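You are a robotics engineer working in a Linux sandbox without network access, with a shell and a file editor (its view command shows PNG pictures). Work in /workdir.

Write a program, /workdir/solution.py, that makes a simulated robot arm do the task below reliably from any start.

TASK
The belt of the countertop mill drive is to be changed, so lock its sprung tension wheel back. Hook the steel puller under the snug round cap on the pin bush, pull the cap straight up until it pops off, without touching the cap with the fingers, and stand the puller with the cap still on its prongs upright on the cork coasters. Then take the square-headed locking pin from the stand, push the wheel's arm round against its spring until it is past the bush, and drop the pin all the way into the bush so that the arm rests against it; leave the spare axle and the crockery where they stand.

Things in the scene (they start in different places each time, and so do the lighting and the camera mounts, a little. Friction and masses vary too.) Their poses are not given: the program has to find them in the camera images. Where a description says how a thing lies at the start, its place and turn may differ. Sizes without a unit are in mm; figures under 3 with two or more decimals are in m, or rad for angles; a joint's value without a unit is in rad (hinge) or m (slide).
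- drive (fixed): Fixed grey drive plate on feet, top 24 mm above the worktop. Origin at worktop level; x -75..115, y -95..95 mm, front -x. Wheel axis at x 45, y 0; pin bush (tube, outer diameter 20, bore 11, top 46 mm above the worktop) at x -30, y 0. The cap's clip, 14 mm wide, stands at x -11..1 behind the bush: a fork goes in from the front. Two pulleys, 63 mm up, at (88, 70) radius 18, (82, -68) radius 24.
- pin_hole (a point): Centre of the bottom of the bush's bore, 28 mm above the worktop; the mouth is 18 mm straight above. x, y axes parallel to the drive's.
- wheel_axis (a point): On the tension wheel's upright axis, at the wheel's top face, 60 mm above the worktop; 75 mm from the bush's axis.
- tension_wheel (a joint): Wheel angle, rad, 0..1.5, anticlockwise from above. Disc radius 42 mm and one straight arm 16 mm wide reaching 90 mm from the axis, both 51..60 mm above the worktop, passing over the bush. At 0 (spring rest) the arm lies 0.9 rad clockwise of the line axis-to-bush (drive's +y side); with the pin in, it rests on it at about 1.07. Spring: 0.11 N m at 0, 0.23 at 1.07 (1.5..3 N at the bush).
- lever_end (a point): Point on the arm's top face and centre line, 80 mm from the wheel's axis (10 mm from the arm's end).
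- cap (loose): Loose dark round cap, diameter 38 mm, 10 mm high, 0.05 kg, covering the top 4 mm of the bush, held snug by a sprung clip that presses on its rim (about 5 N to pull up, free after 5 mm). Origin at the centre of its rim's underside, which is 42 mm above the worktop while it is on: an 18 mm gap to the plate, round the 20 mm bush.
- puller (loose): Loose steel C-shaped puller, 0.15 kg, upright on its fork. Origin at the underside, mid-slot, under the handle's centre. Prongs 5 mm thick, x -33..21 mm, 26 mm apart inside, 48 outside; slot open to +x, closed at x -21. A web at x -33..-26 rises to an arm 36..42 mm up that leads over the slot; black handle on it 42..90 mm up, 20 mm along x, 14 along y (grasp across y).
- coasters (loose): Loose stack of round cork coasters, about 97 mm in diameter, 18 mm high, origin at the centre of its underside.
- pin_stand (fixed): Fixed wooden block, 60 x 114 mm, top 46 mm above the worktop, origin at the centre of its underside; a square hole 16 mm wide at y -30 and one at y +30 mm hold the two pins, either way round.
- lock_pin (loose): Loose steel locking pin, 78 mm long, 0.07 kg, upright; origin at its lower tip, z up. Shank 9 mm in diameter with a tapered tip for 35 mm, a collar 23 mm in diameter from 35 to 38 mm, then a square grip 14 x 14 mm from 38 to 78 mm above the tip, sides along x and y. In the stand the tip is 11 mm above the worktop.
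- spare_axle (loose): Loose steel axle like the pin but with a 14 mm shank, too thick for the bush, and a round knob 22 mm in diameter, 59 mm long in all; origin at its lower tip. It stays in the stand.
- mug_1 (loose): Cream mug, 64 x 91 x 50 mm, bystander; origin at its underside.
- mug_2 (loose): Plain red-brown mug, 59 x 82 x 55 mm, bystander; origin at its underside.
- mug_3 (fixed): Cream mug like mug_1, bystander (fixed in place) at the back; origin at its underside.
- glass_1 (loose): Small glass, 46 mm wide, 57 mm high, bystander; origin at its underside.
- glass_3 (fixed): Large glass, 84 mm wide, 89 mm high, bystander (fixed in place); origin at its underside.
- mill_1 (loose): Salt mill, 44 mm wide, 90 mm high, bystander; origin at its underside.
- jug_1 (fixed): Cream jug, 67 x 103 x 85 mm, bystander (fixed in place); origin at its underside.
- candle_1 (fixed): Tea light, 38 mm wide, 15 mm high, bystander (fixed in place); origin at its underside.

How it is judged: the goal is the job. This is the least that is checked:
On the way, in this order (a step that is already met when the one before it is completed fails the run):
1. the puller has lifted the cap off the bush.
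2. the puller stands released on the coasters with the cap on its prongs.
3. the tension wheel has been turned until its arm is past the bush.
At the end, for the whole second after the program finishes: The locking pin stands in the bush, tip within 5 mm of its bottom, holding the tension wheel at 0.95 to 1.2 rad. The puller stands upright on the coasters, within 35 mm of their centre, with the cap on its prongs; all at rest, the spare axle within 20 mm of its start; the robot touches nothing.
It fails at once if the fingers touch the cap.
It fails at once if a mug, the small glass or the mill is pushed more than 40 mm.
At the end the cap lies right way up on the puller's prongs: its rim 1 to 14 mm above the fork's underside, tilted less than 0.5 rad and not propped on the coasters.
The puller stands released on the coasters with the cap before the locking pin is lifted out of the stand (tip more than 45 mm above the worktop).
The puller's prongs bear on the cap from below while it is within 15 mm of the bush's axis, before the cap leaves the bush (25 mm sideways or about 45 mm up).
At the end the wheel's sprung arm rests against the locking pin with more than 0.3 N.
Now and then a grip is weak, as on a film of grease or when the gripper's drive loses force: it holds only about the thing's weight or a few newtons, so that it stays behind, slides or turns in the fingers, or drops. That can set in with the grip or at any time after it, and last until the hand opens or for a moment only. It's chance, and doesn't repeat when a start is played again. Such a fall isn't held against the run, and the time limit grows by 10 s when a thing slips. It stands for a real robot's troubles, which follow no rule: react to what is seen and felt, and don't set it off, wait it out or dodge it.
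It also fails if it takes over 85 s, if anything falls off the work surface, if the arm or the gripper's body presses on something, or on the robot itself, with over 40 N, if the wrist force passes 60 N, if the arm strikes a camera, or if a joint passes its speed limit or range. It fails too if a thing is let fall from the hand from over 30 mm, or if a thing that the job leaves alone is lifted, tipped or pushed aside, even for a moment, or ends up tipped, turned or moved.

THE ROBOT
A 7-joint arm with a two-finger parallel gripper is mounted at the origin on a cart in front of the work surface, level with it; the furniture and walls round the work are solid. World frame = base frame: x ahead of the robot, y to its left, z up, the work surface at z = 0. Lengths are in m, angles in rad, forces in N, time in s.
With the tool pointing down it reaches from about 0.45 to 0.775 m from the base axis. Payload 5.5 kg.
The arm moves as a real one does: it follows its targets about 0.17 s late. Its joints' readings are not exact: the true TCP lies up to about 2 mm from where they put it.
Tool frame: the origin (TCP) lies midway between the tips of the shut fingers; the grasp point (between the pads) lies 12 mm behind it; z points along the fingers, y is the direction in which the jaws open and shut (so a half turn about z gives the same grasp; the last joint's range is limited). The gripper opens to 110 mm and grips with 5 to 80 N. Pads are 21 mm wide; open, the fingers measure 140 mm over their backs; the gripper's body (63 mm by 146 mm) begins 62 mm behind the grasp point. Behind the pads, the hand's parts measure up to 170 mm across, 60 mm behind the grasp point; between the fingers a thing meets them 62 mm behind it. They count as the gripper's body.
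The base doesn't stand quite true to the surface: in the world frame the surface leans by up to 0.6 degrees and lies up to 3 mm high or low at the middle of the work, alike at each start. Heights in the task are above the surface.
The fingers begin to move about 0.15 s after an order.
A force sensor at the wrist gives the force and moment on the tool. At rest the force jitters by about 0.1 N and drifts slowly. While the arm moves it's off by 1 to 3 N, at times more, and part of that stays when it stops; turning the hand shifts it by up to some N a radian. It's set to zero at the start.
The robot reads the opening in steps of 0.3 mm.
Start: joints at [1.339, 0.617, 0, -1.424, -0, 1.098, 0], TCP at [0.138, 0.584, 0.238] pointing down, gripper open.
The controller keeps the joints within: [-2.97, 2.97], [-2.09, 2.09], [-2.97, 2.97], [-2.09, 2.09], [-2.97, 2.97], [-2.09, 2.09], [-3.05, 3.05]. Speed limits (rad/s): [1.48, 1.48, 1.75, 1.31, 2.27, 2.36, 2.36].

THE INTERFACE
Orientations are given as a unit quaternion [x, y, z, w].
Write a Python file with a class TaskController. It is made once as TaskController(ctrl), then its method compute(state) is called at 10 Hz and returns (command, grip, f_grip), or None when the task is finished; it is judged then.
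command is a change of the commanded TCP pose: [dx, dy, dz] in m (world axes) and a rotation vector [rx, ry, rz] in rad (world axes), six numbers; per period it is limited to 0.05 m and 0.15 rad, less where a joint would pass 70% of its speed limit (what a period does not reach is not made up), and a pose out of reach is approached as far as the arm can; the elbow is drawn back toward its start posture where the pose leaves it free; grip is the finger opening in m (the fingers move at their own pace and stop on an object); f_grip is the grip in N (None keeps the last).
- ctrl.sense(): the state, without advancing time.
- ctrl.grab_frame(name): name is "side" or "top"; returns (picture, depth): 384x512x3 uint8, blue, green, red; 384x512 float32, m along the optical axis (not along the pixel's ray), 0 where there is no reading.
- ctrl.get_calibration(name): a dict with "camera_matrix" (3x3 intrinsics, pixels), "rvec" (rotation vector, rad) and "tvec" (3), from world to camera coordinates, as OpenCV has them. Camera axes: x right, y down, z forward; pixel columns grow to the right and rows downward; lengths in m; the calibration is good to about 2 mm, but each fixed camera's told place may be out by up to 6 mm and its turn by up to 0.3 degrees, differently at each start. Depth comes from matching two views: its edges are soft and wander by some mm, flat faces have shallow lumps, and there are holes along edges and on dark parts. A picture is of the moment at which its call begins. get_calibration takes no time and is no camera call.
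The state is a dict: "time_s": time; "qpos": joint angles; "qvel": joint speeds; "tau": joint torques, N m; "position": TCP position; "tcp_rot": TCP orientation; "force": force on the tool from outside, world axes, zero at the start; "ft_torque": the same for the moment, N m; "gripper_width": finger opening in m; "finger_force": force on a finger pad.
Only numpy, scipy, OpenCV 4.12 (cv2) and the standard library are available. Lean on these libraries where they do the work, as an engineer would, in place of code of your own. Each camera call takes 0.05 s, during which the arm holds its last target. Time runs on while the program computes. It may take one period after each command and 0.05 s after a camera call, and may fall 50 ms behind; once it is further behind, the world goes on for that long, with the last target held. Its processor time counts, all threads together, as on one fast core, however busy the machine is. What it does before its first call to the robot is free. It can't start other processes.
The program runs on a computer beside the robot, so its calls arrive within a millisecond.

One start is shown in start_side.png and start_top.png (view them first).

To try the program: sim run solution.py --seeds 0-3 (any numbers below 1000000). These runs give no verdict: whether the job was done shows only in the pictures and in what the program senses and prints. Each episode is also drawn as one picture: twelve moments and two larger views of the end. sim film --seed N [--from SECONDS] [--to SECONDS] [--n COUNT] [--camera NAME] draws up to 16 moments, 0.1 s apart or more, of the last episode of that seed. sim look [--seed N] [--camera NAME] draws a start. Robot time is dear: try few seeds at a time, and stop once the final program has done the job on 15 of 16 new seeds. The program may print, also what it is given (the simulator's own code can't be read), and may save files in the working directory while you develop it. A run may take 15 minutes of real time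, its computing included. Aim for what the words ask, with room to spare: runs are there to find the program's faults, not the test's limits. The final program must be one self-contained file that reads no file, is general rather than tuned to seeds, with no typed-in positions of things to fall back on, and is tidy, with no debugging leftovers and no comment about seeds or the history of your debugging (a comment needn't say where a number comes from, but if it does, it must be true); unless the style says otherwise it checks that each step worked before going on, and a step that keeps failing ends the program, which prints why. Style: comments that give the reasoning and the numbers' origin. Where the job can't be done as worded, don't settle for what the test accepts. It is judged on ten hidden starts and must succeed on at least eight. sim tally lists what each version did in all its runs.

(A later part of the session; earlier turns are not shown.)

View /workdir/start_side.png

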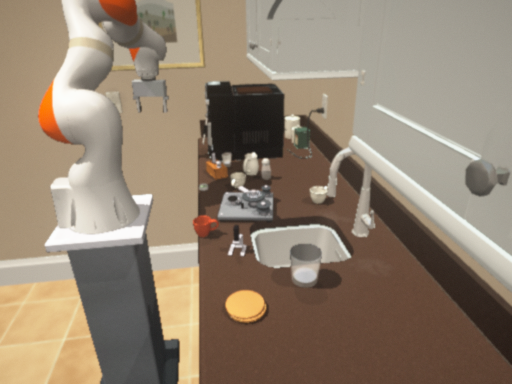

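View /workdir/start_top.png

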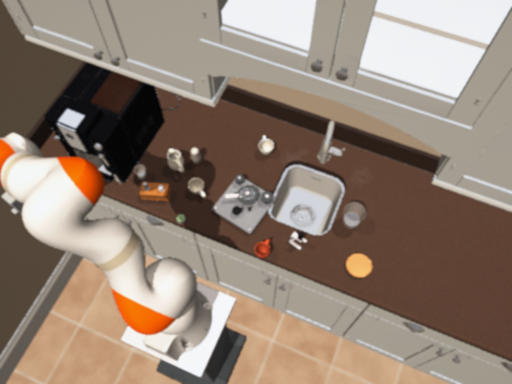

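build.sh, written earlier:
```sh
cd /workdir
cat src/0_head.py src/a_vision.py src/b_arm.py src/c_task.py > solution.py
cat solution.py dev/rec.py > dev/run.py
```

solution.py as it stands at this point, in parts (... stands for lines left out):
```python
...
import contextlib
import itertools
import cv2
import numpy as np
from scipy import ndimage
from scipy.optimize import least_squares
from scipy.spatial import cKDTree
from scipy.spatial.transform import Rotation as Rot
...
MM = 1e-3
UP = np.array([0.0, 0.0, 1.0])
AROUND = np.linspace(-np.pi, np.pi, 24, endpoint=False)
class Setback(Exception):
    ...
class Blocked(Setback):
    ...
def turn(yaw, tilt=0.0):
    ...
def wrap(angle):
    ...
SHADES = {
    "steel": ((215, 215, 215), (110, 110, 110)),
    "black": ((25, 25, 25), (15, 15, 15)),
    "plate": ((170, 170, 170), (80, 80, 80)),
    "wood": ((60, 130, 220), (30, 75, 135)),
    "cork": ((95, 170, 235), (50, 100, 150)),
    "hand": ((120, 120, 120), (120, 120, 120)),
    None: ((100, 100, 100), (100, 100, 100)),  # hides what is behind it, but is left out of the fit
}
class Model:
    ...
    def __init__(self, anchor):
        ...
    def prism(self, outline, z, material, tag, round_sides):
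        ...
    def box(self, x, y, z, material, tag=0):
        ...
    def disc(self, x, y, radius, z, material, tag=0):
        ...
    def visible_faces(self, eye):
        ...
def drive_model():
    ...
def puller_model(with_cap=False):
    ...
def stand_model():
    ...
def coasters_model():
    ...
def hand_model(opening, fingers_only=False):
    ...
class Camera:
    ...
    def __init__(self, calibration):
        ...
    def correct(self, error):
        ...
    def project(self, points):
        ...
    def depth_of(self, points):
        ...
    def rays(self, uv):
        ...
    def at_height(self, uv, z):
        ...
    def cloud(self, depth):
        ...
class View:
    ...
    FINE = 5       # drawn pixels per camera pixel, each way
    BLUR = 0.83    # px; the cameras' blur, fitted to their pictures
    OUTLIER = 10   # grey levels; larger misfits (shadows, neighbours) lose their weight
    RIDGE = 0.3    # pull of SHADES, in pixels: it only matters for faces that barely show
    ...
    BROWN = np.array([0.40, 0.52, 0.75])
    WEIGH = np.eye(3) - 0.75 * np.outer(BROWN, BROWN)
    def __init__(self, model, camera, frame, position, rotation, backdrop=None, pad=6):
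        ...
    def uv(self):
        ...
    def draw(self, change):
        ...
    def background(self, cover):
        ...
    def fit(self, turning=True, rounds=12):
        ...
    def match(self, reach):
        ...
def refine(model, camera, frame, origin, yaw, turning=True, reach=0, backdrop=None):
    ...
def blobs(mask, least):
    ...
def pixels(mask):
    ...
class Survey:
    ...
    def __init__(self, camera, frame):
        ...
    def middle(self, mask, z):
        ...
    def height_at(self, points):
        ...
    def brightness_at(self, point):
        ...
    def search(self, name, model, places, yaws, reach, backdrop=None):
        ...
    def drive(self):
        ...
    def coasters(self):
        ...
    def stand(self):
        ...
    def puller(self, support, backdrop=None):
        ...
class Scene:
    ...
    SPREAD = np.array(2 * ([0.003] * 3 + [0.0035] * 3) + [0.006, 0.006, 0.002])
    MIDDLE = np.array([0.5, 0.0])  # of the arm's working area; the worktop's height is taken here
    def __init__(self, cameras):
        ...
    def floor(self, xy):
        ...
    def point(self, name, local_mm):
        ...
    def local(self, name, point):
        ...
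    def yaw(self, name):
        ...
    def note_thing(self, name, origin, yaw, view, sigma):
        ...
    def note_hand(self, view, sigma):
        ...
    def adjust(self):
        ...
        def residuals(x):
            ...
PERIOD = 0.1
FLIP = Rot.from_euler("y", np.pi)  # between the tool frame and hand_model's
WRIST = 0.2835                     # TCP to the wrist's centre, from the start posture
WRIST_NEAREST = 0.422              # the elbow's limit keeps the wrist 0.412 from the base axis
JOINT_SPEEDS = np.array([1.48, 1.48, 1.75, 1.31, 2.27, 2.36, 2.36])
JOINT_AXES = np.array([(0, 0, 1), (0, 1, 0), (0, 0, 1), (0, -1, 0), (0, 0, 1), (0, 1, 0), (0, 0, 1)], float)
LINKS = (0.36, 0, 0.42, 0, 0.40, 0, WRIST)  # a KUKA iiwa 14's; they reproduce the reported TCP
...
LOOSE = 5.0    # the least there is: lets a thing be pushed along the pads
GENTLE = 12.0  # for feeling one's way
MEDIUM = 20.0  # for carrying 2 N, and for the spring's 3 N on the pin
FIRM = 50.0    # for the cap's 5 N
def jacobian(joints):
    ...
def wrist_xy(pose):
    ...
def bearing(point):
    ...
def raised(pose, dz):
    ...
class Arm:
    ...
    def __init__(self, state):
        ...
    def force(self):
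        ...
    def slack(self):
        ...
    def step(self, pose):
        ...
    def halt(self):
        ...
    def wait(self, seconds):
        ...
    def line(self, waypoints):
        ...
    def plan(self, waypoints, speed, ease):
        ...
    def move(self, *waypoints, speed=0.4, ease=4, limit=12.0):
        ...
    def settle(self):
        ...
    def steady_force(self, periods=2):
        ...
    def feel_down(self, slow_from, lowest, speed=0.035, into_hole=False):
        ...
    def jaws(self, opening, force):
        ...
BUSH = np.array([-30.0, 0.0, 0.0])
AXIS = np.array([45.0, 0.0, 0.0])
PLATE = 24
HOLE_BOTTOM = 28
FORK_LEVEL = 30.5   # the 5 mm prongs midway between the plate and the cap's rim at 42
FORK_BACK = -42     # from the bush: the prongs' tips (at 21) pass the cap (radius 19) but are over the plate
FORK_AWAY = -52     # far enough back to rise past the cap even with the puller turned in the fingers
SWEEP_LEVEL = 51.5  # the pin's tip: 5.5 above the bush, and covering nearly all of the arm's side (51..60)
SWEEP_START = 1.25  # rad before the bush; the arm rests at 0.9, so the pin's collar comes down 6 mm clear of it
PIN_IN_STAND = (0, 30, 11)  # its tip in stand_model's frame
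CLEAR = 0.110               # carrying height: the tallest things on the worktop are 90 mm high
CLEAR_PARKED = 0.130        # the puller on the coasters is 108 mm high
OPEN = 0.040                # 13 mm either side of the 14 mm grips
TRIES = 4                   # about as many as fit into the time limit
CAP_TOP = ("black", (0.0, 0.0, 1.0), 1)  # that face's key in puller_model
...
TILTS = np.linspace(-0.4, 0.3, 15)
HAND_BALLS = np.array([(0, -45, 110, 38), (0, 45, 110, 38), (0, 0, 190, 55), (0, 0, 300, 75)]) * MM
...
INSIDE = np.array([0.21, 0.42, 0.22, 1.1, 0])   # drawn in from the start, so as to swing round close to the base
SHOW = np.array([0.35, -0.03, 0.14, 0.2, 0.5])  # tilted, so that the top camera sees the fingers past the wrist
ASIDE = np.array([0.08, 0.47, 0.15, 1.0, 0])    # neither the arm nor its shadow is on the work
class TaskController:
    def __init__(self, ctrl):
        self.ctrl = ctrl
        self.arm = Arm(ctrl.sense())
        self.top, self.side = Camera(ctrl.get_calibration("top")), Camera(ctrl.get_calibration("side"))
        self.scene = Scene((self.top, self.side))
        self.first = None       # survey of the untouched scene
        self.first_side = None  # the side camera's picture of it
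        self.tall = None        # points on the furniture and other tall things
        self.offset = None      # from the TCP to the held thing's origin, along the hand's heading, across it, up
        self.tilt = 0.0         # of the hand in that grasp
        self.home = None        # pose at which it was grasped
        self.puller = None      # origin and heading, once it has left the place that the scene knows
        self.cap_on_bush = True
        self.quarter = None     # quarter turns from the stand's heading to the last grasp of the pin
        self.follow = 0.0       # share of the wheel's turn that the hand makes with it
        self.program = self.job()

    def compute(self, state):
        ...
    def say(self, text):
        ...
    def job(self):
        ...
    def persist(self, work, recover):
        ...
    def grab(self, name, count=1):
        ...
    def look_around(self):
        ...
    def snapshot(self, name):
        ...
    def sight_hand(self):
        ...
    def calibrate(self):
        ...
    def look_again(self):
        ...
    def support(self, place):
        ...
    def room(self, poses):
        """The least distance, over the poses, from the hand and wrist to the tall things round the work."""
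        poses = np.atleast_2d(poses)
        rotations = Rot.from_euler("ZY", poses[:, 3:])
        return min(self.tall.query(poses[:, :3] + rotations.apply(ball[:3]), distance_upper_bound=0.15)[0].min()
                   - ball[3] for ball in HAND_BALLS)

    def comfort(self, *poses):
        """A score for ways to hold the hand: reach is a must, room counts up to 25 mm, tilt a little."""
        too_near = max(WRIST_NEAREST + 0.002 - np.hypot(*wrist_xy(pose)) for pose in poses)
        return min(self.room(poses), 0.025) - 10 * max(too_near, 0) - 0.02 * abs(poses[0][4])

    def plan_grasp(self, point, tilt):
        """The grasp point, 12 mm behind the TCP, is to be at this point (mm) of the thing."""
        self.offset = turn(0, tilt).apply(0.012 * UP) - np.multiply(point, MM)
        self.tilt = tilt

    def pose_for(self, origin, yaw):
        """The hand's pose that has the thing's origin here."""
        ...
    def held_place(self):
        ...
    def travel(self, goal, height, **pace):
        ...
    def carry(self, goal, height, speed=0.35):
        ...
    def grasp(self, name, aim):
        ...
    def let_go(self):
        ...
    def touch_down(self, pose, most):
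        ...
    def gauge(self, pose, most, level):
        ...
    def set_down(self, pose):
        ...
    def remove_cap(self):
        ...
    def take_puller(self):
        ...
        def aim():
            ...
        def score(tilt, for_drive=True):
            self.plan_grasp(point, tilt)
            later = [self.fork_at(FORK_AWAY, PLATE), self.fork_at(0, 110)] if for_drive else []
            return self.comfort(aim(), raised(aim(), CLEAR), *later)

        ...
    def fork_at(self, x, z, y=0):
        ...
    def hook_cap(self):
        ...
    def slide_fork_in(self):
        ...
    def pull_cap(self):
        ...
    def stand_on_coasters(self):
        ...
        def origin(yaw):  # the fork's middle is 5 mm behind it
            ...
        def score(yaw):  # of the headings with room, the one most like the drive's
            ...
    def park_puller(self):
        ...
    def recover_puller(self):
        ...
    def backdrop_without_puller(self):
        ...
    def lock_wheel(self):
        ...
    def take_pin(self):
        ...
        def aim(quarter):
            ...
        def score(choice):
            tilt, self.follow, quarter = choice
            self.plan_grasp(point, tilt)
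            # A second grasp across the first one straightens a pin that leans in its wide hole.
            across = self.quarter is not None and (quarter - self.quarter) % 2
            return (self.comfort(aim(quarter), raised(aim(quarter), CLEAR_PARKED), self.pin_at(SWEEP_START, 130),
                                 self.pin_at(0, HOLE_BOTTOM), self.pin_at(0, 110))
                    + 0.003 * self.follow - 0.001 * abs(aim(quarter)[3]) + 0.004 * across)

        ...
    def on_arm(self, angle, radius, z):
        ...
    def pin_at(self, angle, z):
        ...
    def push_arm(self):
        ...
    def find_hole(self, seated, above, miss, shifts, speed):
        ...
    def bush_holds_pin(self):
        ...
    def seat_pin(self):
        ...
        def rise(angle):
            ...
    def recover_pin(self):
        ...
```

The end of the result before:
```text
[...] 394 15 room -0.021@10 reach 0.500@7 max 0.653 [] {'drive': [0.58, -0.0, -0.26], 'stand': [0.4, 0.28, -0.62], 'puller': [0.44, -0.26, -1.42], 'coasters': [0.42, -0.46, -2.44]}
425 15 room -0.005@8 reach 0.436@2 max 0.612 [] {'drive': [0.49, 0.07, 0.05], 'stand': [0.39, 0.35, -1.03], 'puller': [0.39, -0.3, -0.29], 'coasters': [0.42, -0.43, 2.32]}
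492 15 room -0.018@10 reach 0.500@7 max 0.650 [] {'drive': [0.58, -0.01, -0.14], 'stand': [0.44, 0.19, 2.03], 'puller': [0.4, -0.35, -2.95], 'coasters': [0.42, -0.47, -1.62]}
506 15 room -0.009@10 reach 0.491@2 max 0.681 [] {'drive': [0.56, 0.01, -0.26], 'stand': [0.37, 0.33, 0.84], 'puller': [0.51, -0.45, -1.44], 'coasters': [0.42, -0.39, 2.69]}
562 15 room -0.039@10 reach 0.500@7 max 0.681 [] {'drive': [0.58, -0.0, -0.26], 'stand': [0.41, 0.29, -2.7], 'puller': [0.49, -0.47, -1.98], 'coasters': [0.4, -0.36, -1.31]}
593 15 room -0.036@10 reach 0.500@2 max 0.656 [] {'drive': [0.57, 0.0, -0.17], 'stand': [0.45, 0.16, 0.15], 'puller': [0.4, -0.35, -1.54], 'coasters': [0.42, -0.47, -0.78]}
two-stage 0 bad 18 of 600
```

```bash
cd /workdir
python3 - <<'EOF'
p='src/c_task.py'; s=open(p).read()
old=s[s.index("    def comfort("):s.index("    def plan_grasp(")]
s=s.replace(old,'''    def comfort(self, *poses):
        """A score for going through these poses: reach is a must, room counts up to 25 mm, tilt a little."""
        too_near = max(WRIST_NEAREST + 0.002 - np.hypot(*wrist_xy(pose)) for pose in poses)
        way = np.linspace(poses[:-1], poses[1:], 8).reshape(-1, 5)
        return min(self.room(way), 0.025) - 10 * max(too_near, 0) - 0.02 * abs(poses[0][4])

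''')
s=s.replace("later = [self.fork_at(FORK_AWAY, PLATE), self.fork_at(0, 110)] if for_drive else []","later = [self.fork_at(FORK_AWAY, 90), self.fork_at(FORK_AWAY, PLATE), self.fork_at(0, 90)] * for_drive")
s=s.replace("self.pin_at(SWEEP_START, 130),\n                                 self.pin_at(0, HOLE_BOTTOM)","self.pin_at(SWEEP_START, 110),\n                                 self.pin_at(SWEEP_START, PLATE), self.pin_at(0, HOLE_BOTTOM)")
open(p,'w').write(s)
EOF
sh dev/build.sh; awk 'length>120{print FILENAME": "FNR}' solution.py; time python3 dev/mc.py 600 | cut -c1-230
```

```text
29
drive [ 0.459 -0.052 -0.293] [0.617 0.076 0.265]
stand [ 0.375 -0.514 -3.126] [0.529 0.343 3.165]
puller [ 0.367 -0.553 -2.823] [0.558 0.346 2.953]
coasters [ 0.372 -0.544  0.   ] [0.51  0.356 0.   ]
74 15 room 0.022@14 reach 0.484@0 max 0.785 [] {'drive': [0.58, 0.0, -0.14], 'stand': [0.49, -0.51, -0.71], 'puller': [0.39, 0.29, 0.91], 'coasters': [0.41, -0.39, -0.45]}
80 15 room 0.049@6 reach 0.437@13 max 0.788 [] {'drive': [0.45, -0.02, 0.06], 'stand': [0.45, -0.41, 2.06], 'puller': [0.46, -0.57, -1.31], 'coasters': [0.38, 0.29, -2.68]}
425 15 room -0.004@8 reach 0.436@2 max 0.612 [] {'drive': [0.49, 0.07, 0.05], 'stand': [0.39, 0.35, -1.03], 'puller': [0.39, -0.3, -0.29], 'coasters': [0.42, -0.43, 2.32]}
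two-stage 0 bad 3 of 600

real	1m2.484s
user	1m2.228s
sys	0m0.773s
```

```bash
cd /workdir; sim run dev/run.py --seeds 101 | cut -c1-240
```

```text
seed 101: ran (63.04 s, 0.54 s of it while the program computed)
  peaks (forces smoothed over 0.04 s; joint_speed as a share of its limit): {'wrist_N': 22.29, 'joint_speed': 0.61}
  printed:
      3.9 s  no one grasp suits both the puller's place and the drive; changing it on the coasters
      7.9 s  grasped puller tilt -0.00 at [ 0.38   0.343  0.054  0.991 -0.   ]
     16.0 s  down -3.8
     19.7 s  grasped puller tilt 0.20 at [ 0.505 -0.462  0.071  0.     0.2  ]
     24.8 s  down 3.5
     28.7 s  the cap took 5.4 N to pull
     35.1 s  down -0.9
     39.7 s  the puller stands on the coasters with the cap
     45.7 s  grasped pin tilt -0.00 at [ 0.415 -0.392  0.056  0.397 -0.   ]
     50.8 s  down 2.4
     54.3 s  the wheel's arm is past the bush and presses with 3.2 N
     57.9 s  in hole [ 0.7  0.2 -0.9]
     61.6 s  the pin is at the bottom of the bush and holds the wheel
     61.6 s  done
    id 28918 heights [39, 30, 25, 54] peakF 23 {'drive': [0.459, -0.024, 0.056], 'stand': [0.403, -0.365, -2.744], 'puller': [0.383, 0.346, 0.991], 'coasters': [0.507, -0.461, 0.0]}
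seed 101 drawn, picture: /workdir/pics/film_62_101.png
1 run
```

```bash
cd /workdir; python3 -m pyflakes solution.py; grep -n -i -e seed -e debug -e 'open(' solution.py; wc -l solution.py; sed -n '/-- the job/,$p' solution.py | sed -n '165,470p'
```

```text
51:# pictures. They only seed the search: every fit works out the actual colours.
1254 solution.py
        x, y, _ = self.scene.local("drive", place)
        if -75 < x < 115 and abs(y) < 95:
            return self.scene.floor(place) + PLATE * MM
        if np.hypot(*self.scene.local("coasters", place)[:2]) < 48:
            return self.scene.floor(place) + 0.018
        return self.scene.floor(place)

    # ------------------------------------------------------------ handling

    def room(self, poses):
        """The least distance, over the poses, from the hand and wrist to the tall things round the work."""
        poses = np.atleast_2d(poses)
        rotations = Rot.from_euler("ZY", poses[:, 3:])
        return min(self.tall.query(poses[:, :3] + rotations.apply(ball[:3]), distance_upper_bound=0.15)[0].min()
                   - ball[3] for ball in HAND_BALLS)

    def comfort(self, *poses):
        """A score for going through these poses: reach is a must, room counts up to 25 mm, tilt a little."""
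        too_near = max(WRIST_NEAREST + 0.002 - np.hypot(*wrist_xy(pose)) for pose in poses)
        way = np.linspace(poses[:-1], poses[1:], 8).reshape(-1, 5)
        return min(self.room(way), 0.025) - 10 * max(too_near, 0) - 0.02 * abs(poses[0][4])

    def plan_grasp(self, point, tilt):
        """The grasp point, 12 mm behind the TCP, is to be at this point (mm) of the thing."""
        self.offset = turn(0, tilt).apply(0.012 * UP) - np.multiply(point, MM)
        self.tilt = tilt

    def pose_for(self, origin, yaw):
        """The hand's pose that has the thing's origin here."""
        return np.r_[origin - turn(yaw).apply(self.offset), yaw, self.tilt]

    def held_place(self):
        """Where the held thing's origin should be now, in the drive's frame."""
        pose = self.arm.pose
        return self.scene.local("drive", pose[:3] + turn(pose[3]).apply(self.offset))

    def travel(self, goal, height, **pace):
        """Up to at least `height`, across, and down to the goal."""
        arm = self.arm
        start, end = arm.pose.copy(), goal.copy()
        start[2], end[2] = max(height, start[2]), max(height, end[2])
        if self.room(arm.line([start, end, goal])) < min(0, self.room(arm.pose)) - 0.01:  # the balls are generous
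            raise Setback("there is no room for the arm on its way")
        yield from arm.move(start, end, goal, **pace)

    def carry(self, goal, height, speed=0.35):
        """The same with a thing in the hand; `height` is that of its underside."""
        self.arm.grip_force = MEDIUM
        yield from self.travel(goal, height - self.offset[2], speed=speed, ease=6)

    def grasp(self, name, aim):
        """`aim` gives the grasp pose, which a last sighting of the hand above the thing improves."""
        arm = self.arm
        arm.opening = OPEN
        yield from self.travel(raised(aim(), 0.06), CLEAR_PARKED + 0.01)
        yield from arm.settle()
        self.sight_hand()
        self.scene.adjust()
        yield from arm.move(raised(aim(), 0.055), ease=1)
        yield from arm.move(aim(), speed=0.1, ease=3, limit=6)
        yield from arm.settle()
        for _ in range(TRIES):
            yield from arm.jaws(0, GENTLE)  # gently, while the jaws square the thing up
            arm.grip_force = MEDIUM
            yield from arm.wait(0.2)
            if not 0.012 < arm.state["gripper_width"] < 0.0155:  # 14 mm; the axle's knob would give 22
                raise Setback(f"the jaws have not closed squarely on the {name}")
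            yield from arm.wait(0.1)
            if not arm.slack:
                arm.holding, self.home = name, arm.pose
                return
            self.say("the grip is slack; gripping again")
            yield from self.let_go()
        raise Setback("the gripper has no force")

    def let_go(self):
        self.arm.holding = None
        yield from self.arm.jaws(OPEN, GENTLE)

    def touch_down(self, pose, most):
        """Lower the held thing onto a flat support, which it should meet at `pose`.

        If it has slid down in the fingers, by up to `most`, it is pressed back up with the
        loosest grip. Returns how much higher than expected the hand is at the contact.
        """
        arm = self.arm
        lowest = pose[2] - 0.016  # it may also have been pushed up in the fingers
        arm.grip_force = GENTLE
        height = yield from arm.feel_down(pose[2] + 0.002, lowest)
        if height is not None and height > pose[2] + most:
            raise Setback(f"the {arm.holding} has met something too early")
        if height is not None and height > pose[2] + 0.006:  # more than the heights' errors explain
            self.say(f"the {arm.holding} has slid {(height - pose[2]) / MM:.0f} mm; pressing it back")
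            arm.grip_force = LOOSE
            yield from arm.wait(0.2)
            yield from arm.move(raised(pose, 0.003), speed=0.02, ease=2, limit=30)
            yield from arm.wait(0.2)
            arm.grip_force = GENTLE
            yield from arm.wait(0.2)
            yield from arm.move(raised(pose, 0.005), ease=1)
            yield from arm.wait(0.2)
            height = yield from arm.feel_down(pose[2] + 0.005, lowest)
        if height is None:
            raise Setback(f"nothing was felt under the {arm.holding}")
        return height - pose[2]

    def gauge(self, pose, most, level):
        """Touch the drive's plate, correct the held thing's height by that, and lift it to `level` (mm)."""
        self.offset[2] -= yield from self.touch_down(pose, most)
        yield from self.arm.move(raised(self.arm.pose, (level - PLATE) * MM), speed=0.08, ease=2)
        yield from self.arm.wait(0.2)

    def set_down(self, pose):
        """Let go only once the support is felt."""
        yield from self.arm.settle()
        yield from self.touch_down(pose, 0.05)
        yield from self.let_go()

    # ------------------------------------------------------------ the cap

    def remove_cap(self):
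        yield from self.take_puller()
        if self.cap_on_bush:
            yield from self.hook_cap()
            yield from self.pull_cap()
        yield from self.park_puller()

    def take_puller(self):
        # The fingertips 11 mm above the puller's arm, which leaves room to slide either way, and a
        # little toward the web, where the weight is.
        point = (-4, 0, 65)

        def aim():
            origin, yaw = self.puller or (self.scene.point("puller", (0, 0, 0)), self.scene.yaw("puller"))
            return self.pose_for(origin, bearing(origin) + wrap(yaw - bearing(origin)))

        def score(tilt, for_drive=True):
            self.plan_grasp(point, tilt)
            later = [self.fork_at(FORK_AWAY, 90), self.fork_at(FORK_AWAY, PLATE), self.fork_at(0, 90)] * for_drive
            return self.comfort(aim(), raised(aim(), CLEAR), *later)

        if self.puller is None and max(map(score, TILTS)) < 0:
            self.say("no one grasp suits both the puller's place and the drive; changing it on the coasters")
            self.plan_grasp(point, max(TILTS, key=lambda tilt: score(tilt, for_drive=False)))
            yield from self.grasp("puller", aim)
            yield from self.stand_on_coasters()
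        self.plan_grasp(point, max(TILTS, key=score))
        yield from self.grasp("puller", aim)

    def fork_at(self, x, z, y=0):
        """The pose that has the puller's origin here, in mm from the foot of the bush's axis."""
        return self.pose_for(self.scene.point("drive", BUSH + [x, y, z]), self.scene.yaw("drive"))

    def hook_cap(self):
        arm = self.arm
        x, y, _ = self.held_place() - BUSH
        if np.hypot(x, y) < 30:  # taken up again where it stood round the bush
            arm.grip_force = GENTLE
            yield from arm.move(raised(arm.pose, 0.005), self.fork_at(min(x, 0), FORK_LEVEL),
                                speed=0.03, ease=2, limit=6)
            yield from arm.wait(0.2)
        else:
            yield from self.carry(self.fork_at(FORK_BACK, 90), CLEAR)
            yield from arm.settle()
            # A contact over 12 mm early may be the cap, met by a puller that has turned in the fingers.
            yield from self.gauge(self.fork_at(FORK_BACK, PLATE), 0.012, FORK_LEVEL)
        yield from self.slide_fork_in()
        arm.grip_force = FIRM
        yield from arm.wait(0.3)
        if arm.slack:
            raise Setback("the grip has gone slack")

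    def slide_fork_in(self):
        """The slot has 3 mm of play either side of the bush; if a prong butts on it, try beside."""
        arm = self.arm
        for y in (0, 4, -4):
            if y:
                x, last_y, _ = self.held_place() - BUSH
                yield from arm.move(self.fork_at(x - 8, FORK_LEVEL, last_y), self.fork_at(x - 8, FORK_LEVEL, y),
                                    speed=0.04, ease=1)
                yield from arm.wait(0.3)
            with contextlib.suppress(Blocked):
                yield from arm.move(self.fork_at(0, FORK_LEVEL, y), speed=0.035, ease=2, limit=4)
                return
            x = (self.held_place() - BUSH)[0]
            self.say(f"the fork is stopped {-x:.0f} mm short")
            if x > -12:  # the prongs' tips are past the bush's middle, so it is the slot's end that touches
                yield from arm.move(self.fork_at(x - 5, FORK_LEVEL, y), speed=0.04, ease=2)
                return
        raise Setback("the fork does not go round the bush")

    def pull_cap(self):
        """Rise slowly by 18 mm: 6.5 to the cap's rim, 5 until it is free, and some to spare."""
        arm = self.arm
        before = yield from arm.steady_force()
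        peak = 0
        for pose in arm.plan([raised(arm.pose, 0.018)], 0.012, 1):
            yield from arm.step(pose)
            peak = max(peak, before[2] - arm.force[2])
            if peak > 20:  # four times what the clip should take
                yield from arm.halt()
                raise Setback("the fork is caught")
        if before[2] - (yield from arm.steady_force(1))[2] > 1.8:  # the free cap weighs 0.5 N
            raise Setback("the cap is still holding the puller back")
        self.say(f"the cap took {peak:.1f} N to pull")
        yield from arm.move(raised(arm.pose, 0.045), speed=0.08, ease=3)

    def stand_on_coasters(self):
        centre = self.scene.point("coasters", (0, 0, 18))

        def origin(yaw):  # the fork's middle is 5 mm behind it
            return centre + turn(yaw).apply([0.005, 0, 0])

        def score(yaw):  # of the headings with room, the one most like the drive's
            pose = self.pose_for(origin(yaw), yaw)
            return self.comfort(pose, raised(pose, CLEAR)) - 0.003 * abs(yaw - self.scene.yaw("drive"))

        yaw = max(np.linspace(-1.6, 1.6, 17), key=score)
        goal = self.pose_for(origin(yaw), yaw)
        yield from self.carry(raised(goal, 0.05), CLEAR, speed=0.25)  # slowly: the cap only lies on the prongs
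        yield from self.set_down(goal)
        self.puller = origin(yaw), yaw

    def park_puller(self):
        yield from self.stand_on_coasters()
        centre = self.scene.point("coasters", (0, 0, 18))
        survey = yield from self.look_again()
        model, backdrop = puller_model(with_cap=True), self.first.frame[0]
        origin, yaw = survey.search("puller on the coasters", model, [centre], AROUND, 7, backdrop)
        origin, yaw, from_top = refine(model, self.top, survey.frame, origin, yaw, backdrop=backdrop)
        if np.linalg.norm(origin - centre) > 0.025:  # 35 mm are allowed
            raise Setback("the puller is not near the coasters' centre")
        # The handle may hide most of the cap from one camera. Its top is dark; prongs and cork are bright.
        views = [from_top]
        with contextlib.suppress(Setback):
            views.append(View(model, self.side, self.grab("side"), origin, turn(yaw), self.first_side).fit())
        if min(view.colours[CAP_TOP].mean() for view in views) > 90:
            raise Setback("the cap is not on the prongs")

    def recover_puller(self):
        """Put the puller down if it is still held, and find it and the cap again."""
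        arm = self.arm
        if arm.holding:
            x, y, z = self.held_place() - BUSH
            low = z < 55  # the prongs may be under the cap
            if low and np.hypot(x, y) < 12:  # leave it standing round the bush
                yield from self.set_down(self.fork_at(x, PLATE, y))
            else:
                if low and np.hypot(x, y) < -FORK_AWAY:
                    yield from arm.move(self.fork_at(FORK_AWAY, z + 2, y), speed=0.05)
                # If it has turned it lands up to 35 mm off, and its first place may be near the edge.
                yield from self.stand_on_coasters()
        else:
            yield from self.let_go()
        survey = yield from self.look_again()
        backdrop = self.backdrop_without_puller()
        origin, yaw = survey.puller(self.support, backdrop)
        self.puller = refine(puller_model(), self.top, survey.frame, origin, yaw, backdrop=backdrop)[:2]
        # The bare bush is brighter than the cap. A puller that stands round it hides it, and pulling again is harmless.
        cap = self.scene.point("drive", BUSH + [0, 0, 52])
        self.cap_on_bush = (np.hypot(*(origin - cap)[:2]) < 0.035
                            or survey.brightness_at(cap) < self.first.brightness_at(cap) + 15)

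    def backdrop_without_puller(self):
        """The first top picture, with the puller painted out."""
        picture = self.first.frame[0].astype(np.uint8)
        points = self.scene.point("puller", (0, 0, 0)) + turn(self.scene.yaw("puller")).apply(puller_model().points)
        outline = cv2.convexHull(np.round(self.top.project(points)).astype(np.int32))
        mask = cv2.dilate(cv2.fillConvexPoly(np.zeros(picture.shape[:2], np.uint8), outline, 1), np.ones((5, 5)))
        return cv2.inpaint(picture, mask, 3, cv2.INPAINT_TELEA).astype(float)

    # ------------------------------------------------------------ the pin

    def lock_wheel(self):
        yield from self.take_pin()
        yield from self.push_arm()
        yield from self.seat_pin()

    def take_pin(self):
        scene = self.scene
        point = (0, 0, 57)  # the fingertips 7 mm above the collar

        def aim(quarter):
            return self.pose_for(scene.point("stand", PIN_IN_STAND), wrap(scene.yaw("stand") + quarter * np.pi / 2))

        def score(choice):
            tilt, self.follow, quarter = choice
            self.plan_grasp(point, tilt)
            # A second grasp across the first one straightens a pin that leans in its wide hole.
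            across = self.quarter is not None and (quarter - self.quarter) % 2
            return (self.comfort(aim(quarter), raised(aim(quarter), CLEAR_PARKED), self.pin_at(SWEEP_START, 110),
                                 self.pin_at(SWEEP_START, PLATE), self.pin_at(0, HOLE_BOTTOM), self.pin_at(0, 110))
                    + 0.003 * self.follow - 0.001 * abs(aim(quarter)[3]) + 0.004 * across)

        tilt, self.follow, self.quarter = max(itertools.product(TILTS, (0.6, 0), range(4)), key=score)
        self.plan_grasp(point, tilt)
        yield from self.grasp("pin", lambda: aim(self.quarter))

    def on_arm(self, angle, radius, z):
        """A point (mm) of the line that leaves the wheel's axis this angle before the bush."""
        return self.scene.point("drive", AXIS + [-radius * np.cos(angle), radius * np.sin(angle), z])

    def pin_at(self, angle, z):
        """The pose that has the pin's tip on the bush's circle round the wheel.

        The hand turns with the wheel where there is room, and at the bush it has the drive's
```

```bash
cd /workdir
python3 - <<'EOF'
p='src/c_task.py'; s=open(p).read()
s=s.replace('''            later = [self.fork_at(FORK_AWAY, 90), self.fork_at(FORK_AWAY, PLATE), self.fork_at(0, 90)] * for_drive
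            return self.comfort(aim(), raised(aim(), CLEAR), *later)''','''            poses = [aim(), raised(aim(), CLEAR)]
            if for_drive:
                poses += [self.fork_at(FORK_AWAY, 90), self.fork_at(FORK_AWAY, PLATE), self.fork_at(0, 90)]
            return self.comfort(*poses)''')
s=s.replace('''        self.cap_on_bush = True
''','''        self.cap_on_bush = True
        self.hardest_pull = 0.0  # over all tries: a cap that has been freed once may come easily the next time
''')
s=s.replace('''        peak = 0
        for pose''','''        for pose''').replace('''            peak = max(peak, before[2] - arm.force[2])
            if peak > 20:''','''            pull = before[2] - arm.force[2]
            self.hardest_pull = max(self.hardest_pull, pull)
            if pull > 20:''').replace('''        if before[2] - (yield from arm.steady_force(1))[2] > 1.8:''','''        if self.hardest_pull < 2:
            raise Setback("the cap's clip was not felt")
        if before[2] - (yield from arm.steady_force(1))[2] > 1.8:''').replace("{peak:.1f} N to pull","{self.hardest_pull:.1f} N to pull")
open(p,'w').write(s)
p='src/a_vision.py'; s=open(p).read()
s=s.replace("They only seed the search","They only serve the rough search")
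open(p,'w').write(s)
EOF
sh dev/build.sh; python3 -m pyflakes solution.py; awk 'length>120{print FILENAME": "FNR}' solution.py; md5sum solution.py; sim run solution.py --seeds 200-203 | cut -c1-200
```

```text
2a8b509fea544570f006097b163f5b9a  solution.py
seed 200: ran (51.34 s, 0.69 s of it while the program computed)
  peaks (forces smoothed over 0.04 s; joint_speed as a share of its limit): {'wrist_N': 17.16, 'joint_speed': 0.62}
  printed:
     17.1 s  the cap took 5.3 N to pull
     26.9 s  the puller stands on the coasters with the cap
     42.5 s  the wheel's arm is past the bush and presses with 2.7 N
     49.9 s  the pin is at the bottom of the bush and holds the wheel
     49.9 s  done
seed 201: ran (49.45 s, 0.4 s of it while the program computed)
  peaks (forces smoothed over 0.04 s; joint_speed as a share of its limit): {'wrist_N': 22.34, 'joint_speed': 0.56}
  printed:
     17.4 s  the cap took 5.9 N to pull
     24.8 s  the puller stands on the coasters with the cap
     40.2 s  the wheel's arm is past the bush and presses with 3.0 N
     48.0 s  the pin is at the bottom of the bush and holds the wheel
     48.0 s  done
seed 202: ran (76.52 s, 0.67 s of it while the program computed)
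  peaks (forces smoothed over 0.04 s; joint_speed as a share of its limit): {'wrist_N': 24.96, 'joint_speed': 0.64}
  printed:
     17.3 s  the cap took 5.8 N to pull
     27.0 s  the puller stands on the coasters with the cap
     33.8 s  the grip is slack; gripping again
     46.3 s  the wheel's arm is past the bush and presses with 3.0 N
     48.5 s  the pin is stopped 13 mm short
     50.8 s  the pin is stopped 12 mm short
     52.7 s  the pin is stopped 18 mm short
     55.0 s  the pin is stopped 13 mm short
     56.8 s  the pin is stopped 18 mm short
     59.3 s  the pin is stopped 12 mm short
     61.1 s  the pin is stopped 18 mm short
     61.1 s  trying again: the pin does not go into the hole
     73.6 s  trying again: the pin is not in the stand
     74.3 s  trying again: the pin is not in the stand
     75.1 s  giving up: the pin is not in the stand
seed 203: ran (1.68 s, 0.18 s of it while the program computed)
  peaks (forces smoothed over 0.04 s; joint_speed as a share of its limit): {'wrist_N': 0.04, 'joint_speed': 0.0}
  printed:
      0.0 s  giving up: no stack of coasters is to be seen
seed 200 drawn, picture: /workdir/pics/film_66_200.png
seed 201 drawn, picture: /workdir/pics/film_66_201.png
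seed 202 drawn, picture: /workdir/pics/film_66_202.png
4 run
```

View /workdir/pics/film_66_202.png

```bash
cd /workdir; sim look --seed 203 --camera top; sim film --seed 202 --from 31 --to 44 --n 12 --camera side; ls dev; cat dev/t7.py; cat dev/cap*.py
```

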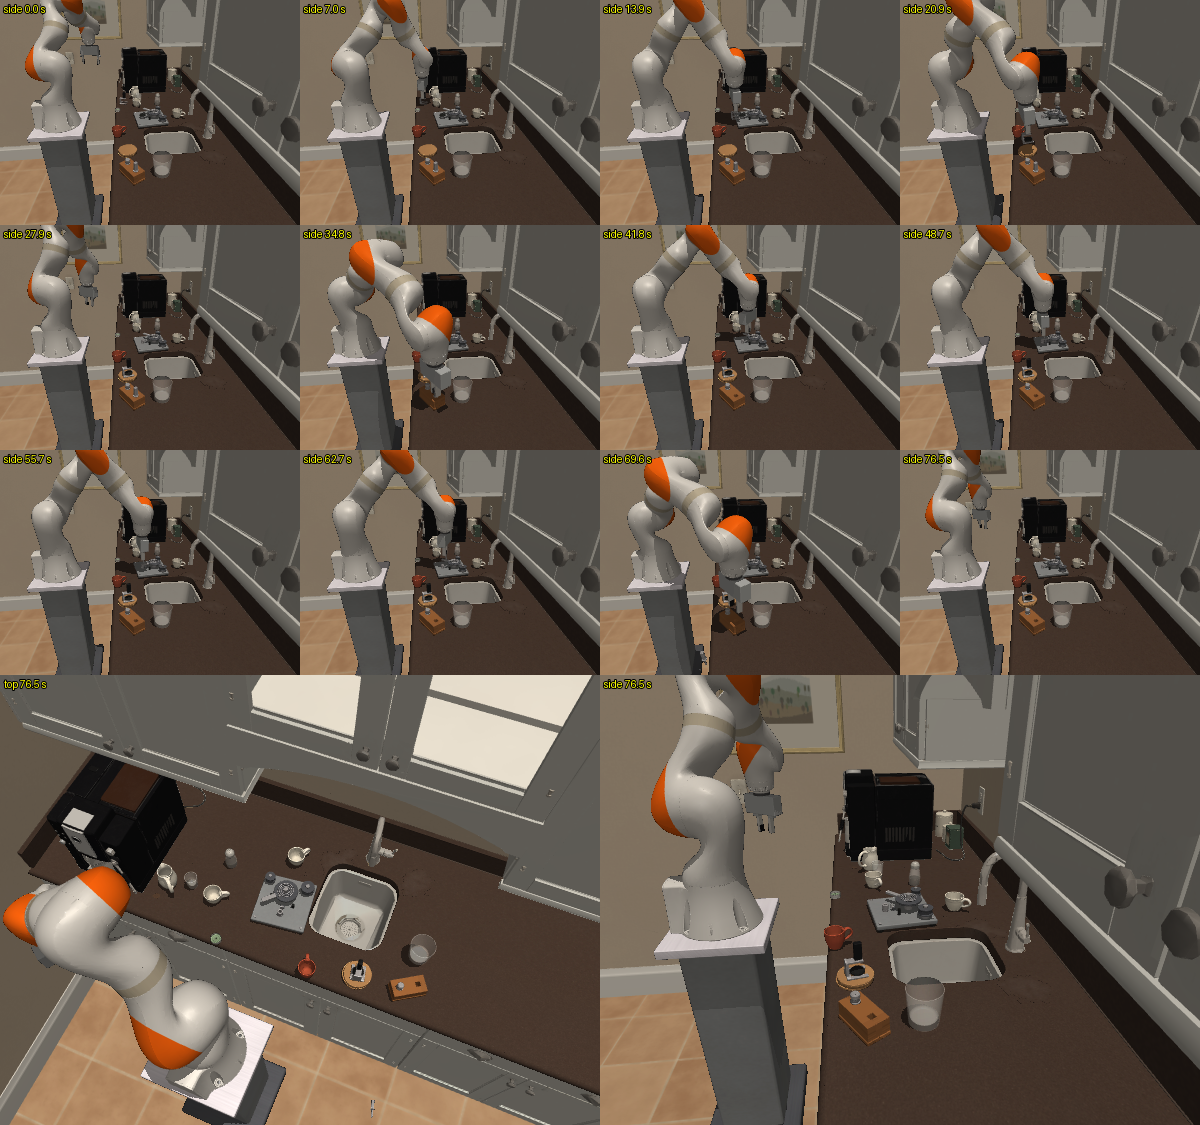

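```text
picture: /workdir/pics/look_4.png
picture: /workdir/pics/part_3_202.png
build.sh
bun.py
cab.py
cap.py
com.py
ex1.py
ex2.py
ex3.py
hm.py
injA.py
injB.py
injC.py
jac.py
last.py
lg.py
mc.py
ortho.py
rec.py
replay.py
run.py
runA.py
runB.py
runB1.py
runB2.py
runC.py
runD.py
t1.py
t2.py
t3.py
t4.py
t5.py
t6.py
t7.py
t8.py
t9.py
v.py
v2.py
v3.py
vis.py
vw.py
import sys,pickle,time;sys.path.insert(0,'.');from solution import *
np.set_printoptions(precision=1,suppress=True,linewidth=190)
class C:
    def __init__(s,d): s.d=d;s.i=0
    def sense(s): return s.d['state']
    def get_calibration(s,n): return s.d[n]['cal']
    def grab_frame(s,n): s.i+=1;return s.d[n]['frames'][s.i%6]
for k in range(14):
    c=TaskController(C(pickle.load(open(f'data/cap{k}.pkl','rb'))));t=time.process_time();c.look_around()
    print(k,round(time.process_time()-t,2),c.scene.errors[12:]*1e3,c.scene.res[15:])
import numpy as np, pickle, time, os, glob
class TaskController:
    def __init__(s, ctrl):
        s.c=ctrl
        d={'state':ctrl.sense()}
        for n in ('side','top'):
            d[n]=dict(cal=ctrl.get_calibration(n), frames=[ctrl.grab_frame(n) for _ in range(6)])
        k=len(glob.glob('/workdir/data/cap*.pkl'))
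        pickle.dump(d,open('/workdir/data/cap%d.pkl'%k,'wb'))
        print(k)
    def compute(s,st): return None
```

View /workdir/pics/look_4.png

View /workdir/pics/part_3_202.png

```bash
cd /workdir; sim film --seed 202 --from 62 --to 72 --n 16 --camera side;  sim film --seed 202 --from 47 --to 49 --n 1 --camera side; sim film --help | head -30
```

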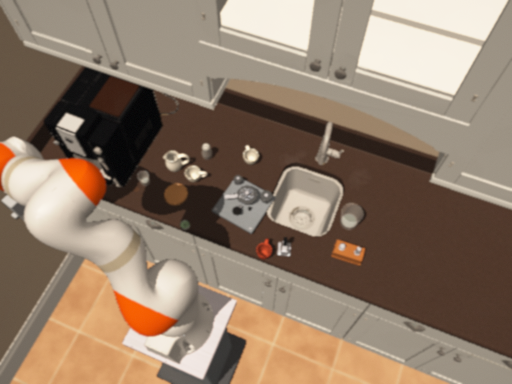

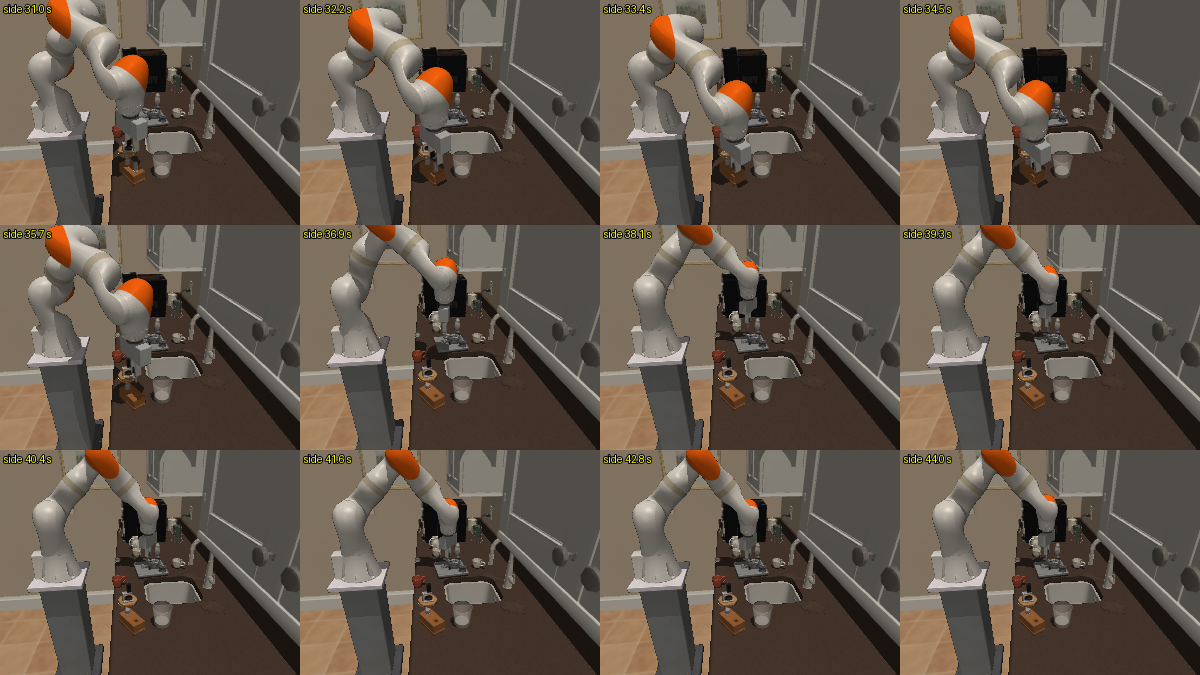

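```text
picture: /workdir/pics/part_4_202.png
picture: /workdir/pics/part_5_202.png
usage: sim film [-h] [--seed SEED] [--from START] [--to STOP] [--n N]
                [--camera CAMERA]

options:
  -h, --help       show this help message and exit
  --seed SEED
  --from START
  --to STOP
  --n N
  --camera CAMERA
```

View /workdir/pics/part_4_202.png

View /workdir/pics/part_5_202.png

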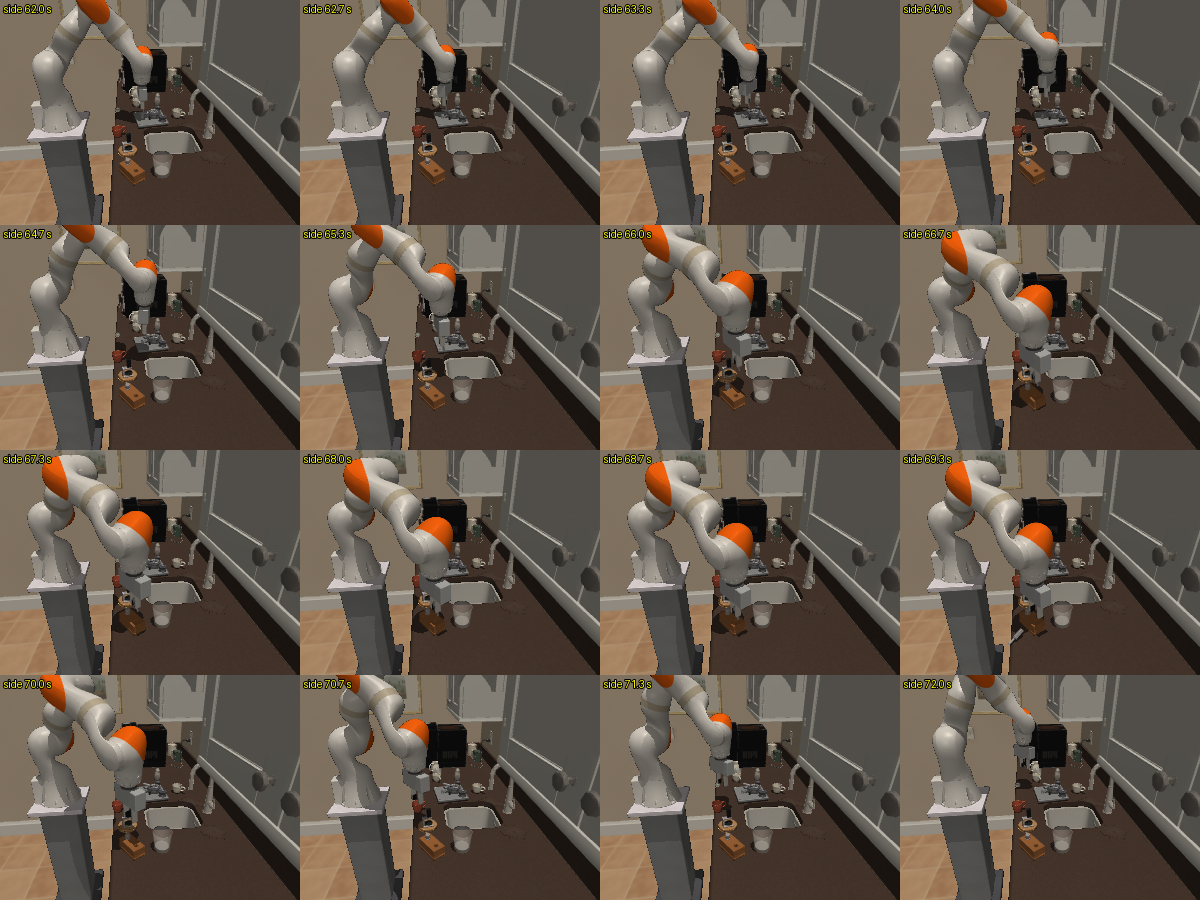

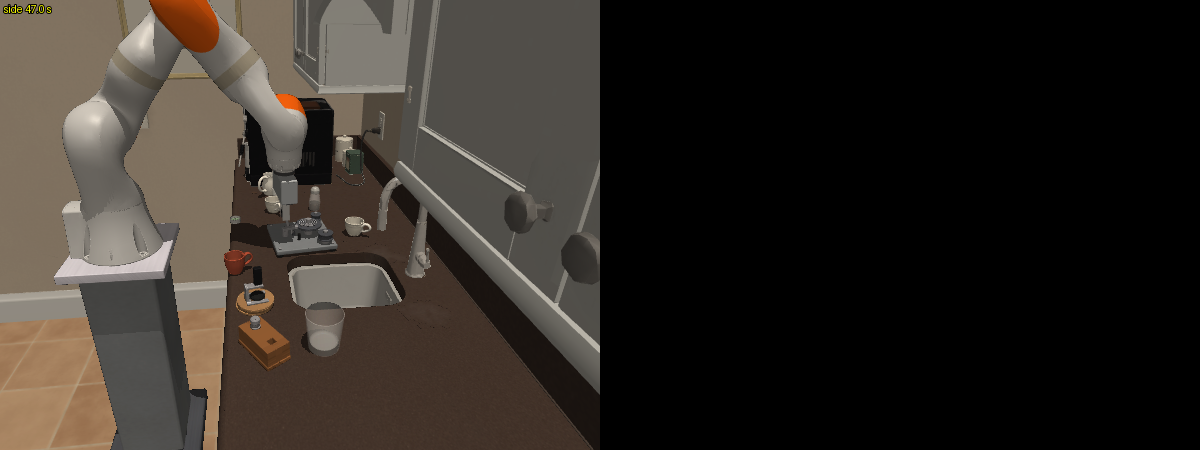

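```bash
cd /workdir; sim run dev/run.py --seeds 202 | cut -c1-240; sed -i 's/range(6)/range(3)/' dev/cap.py; sim run dev/cap.py --seeds 203,300-329 | grep -c ran; ls data/cap*.pkl | wc -l
```

```text
seed 202: ran (51.88 s, 0.62 s of it while the program computed)
  peaks (forces smoothed over 0.04 s; joint_speed as a share of its limit): {'wrist_N': 17.88, 'joint_speed': 0.64}
  printed:
      7.8 s  grasped puller tilt -0.00 at [ 0.393  0.271  0.056 -0.209 -0.   ]
     13.2 s  down -1.8
     17.2 s  the cap took 5.6 N to pull
     23.1 s  down -1.0
     26.9 s  the puller stands on the coasters with the cap
     33.6 s  grasped pin tilt -0.00 at [ 0.437 -0.548  0.056  0.562 -0.   ]
     39.3 s  down 1.6
     42.8 s  the wheel's arm is past the bush and presses with 3.3 N
     46.3 s  in hole [-0.   0.2 -0.5]
     50.4 s  the pin is at the bottom of the bush and holds the wheel
     50.4 s  done
    id 29186 heights [55, 47, 24, 50] peakF 19 {'drive': [0.539, -0.031, 0.112], 'stand': [0.421, -0.522, -2.579], 'puller': [0.397, 0.27, -0.209], 'coasters': [0.408, -0.354, 0.0]}
seed 202 drawn, picture: /workdir/pics/film_67_202.png
1 run
31
45
```

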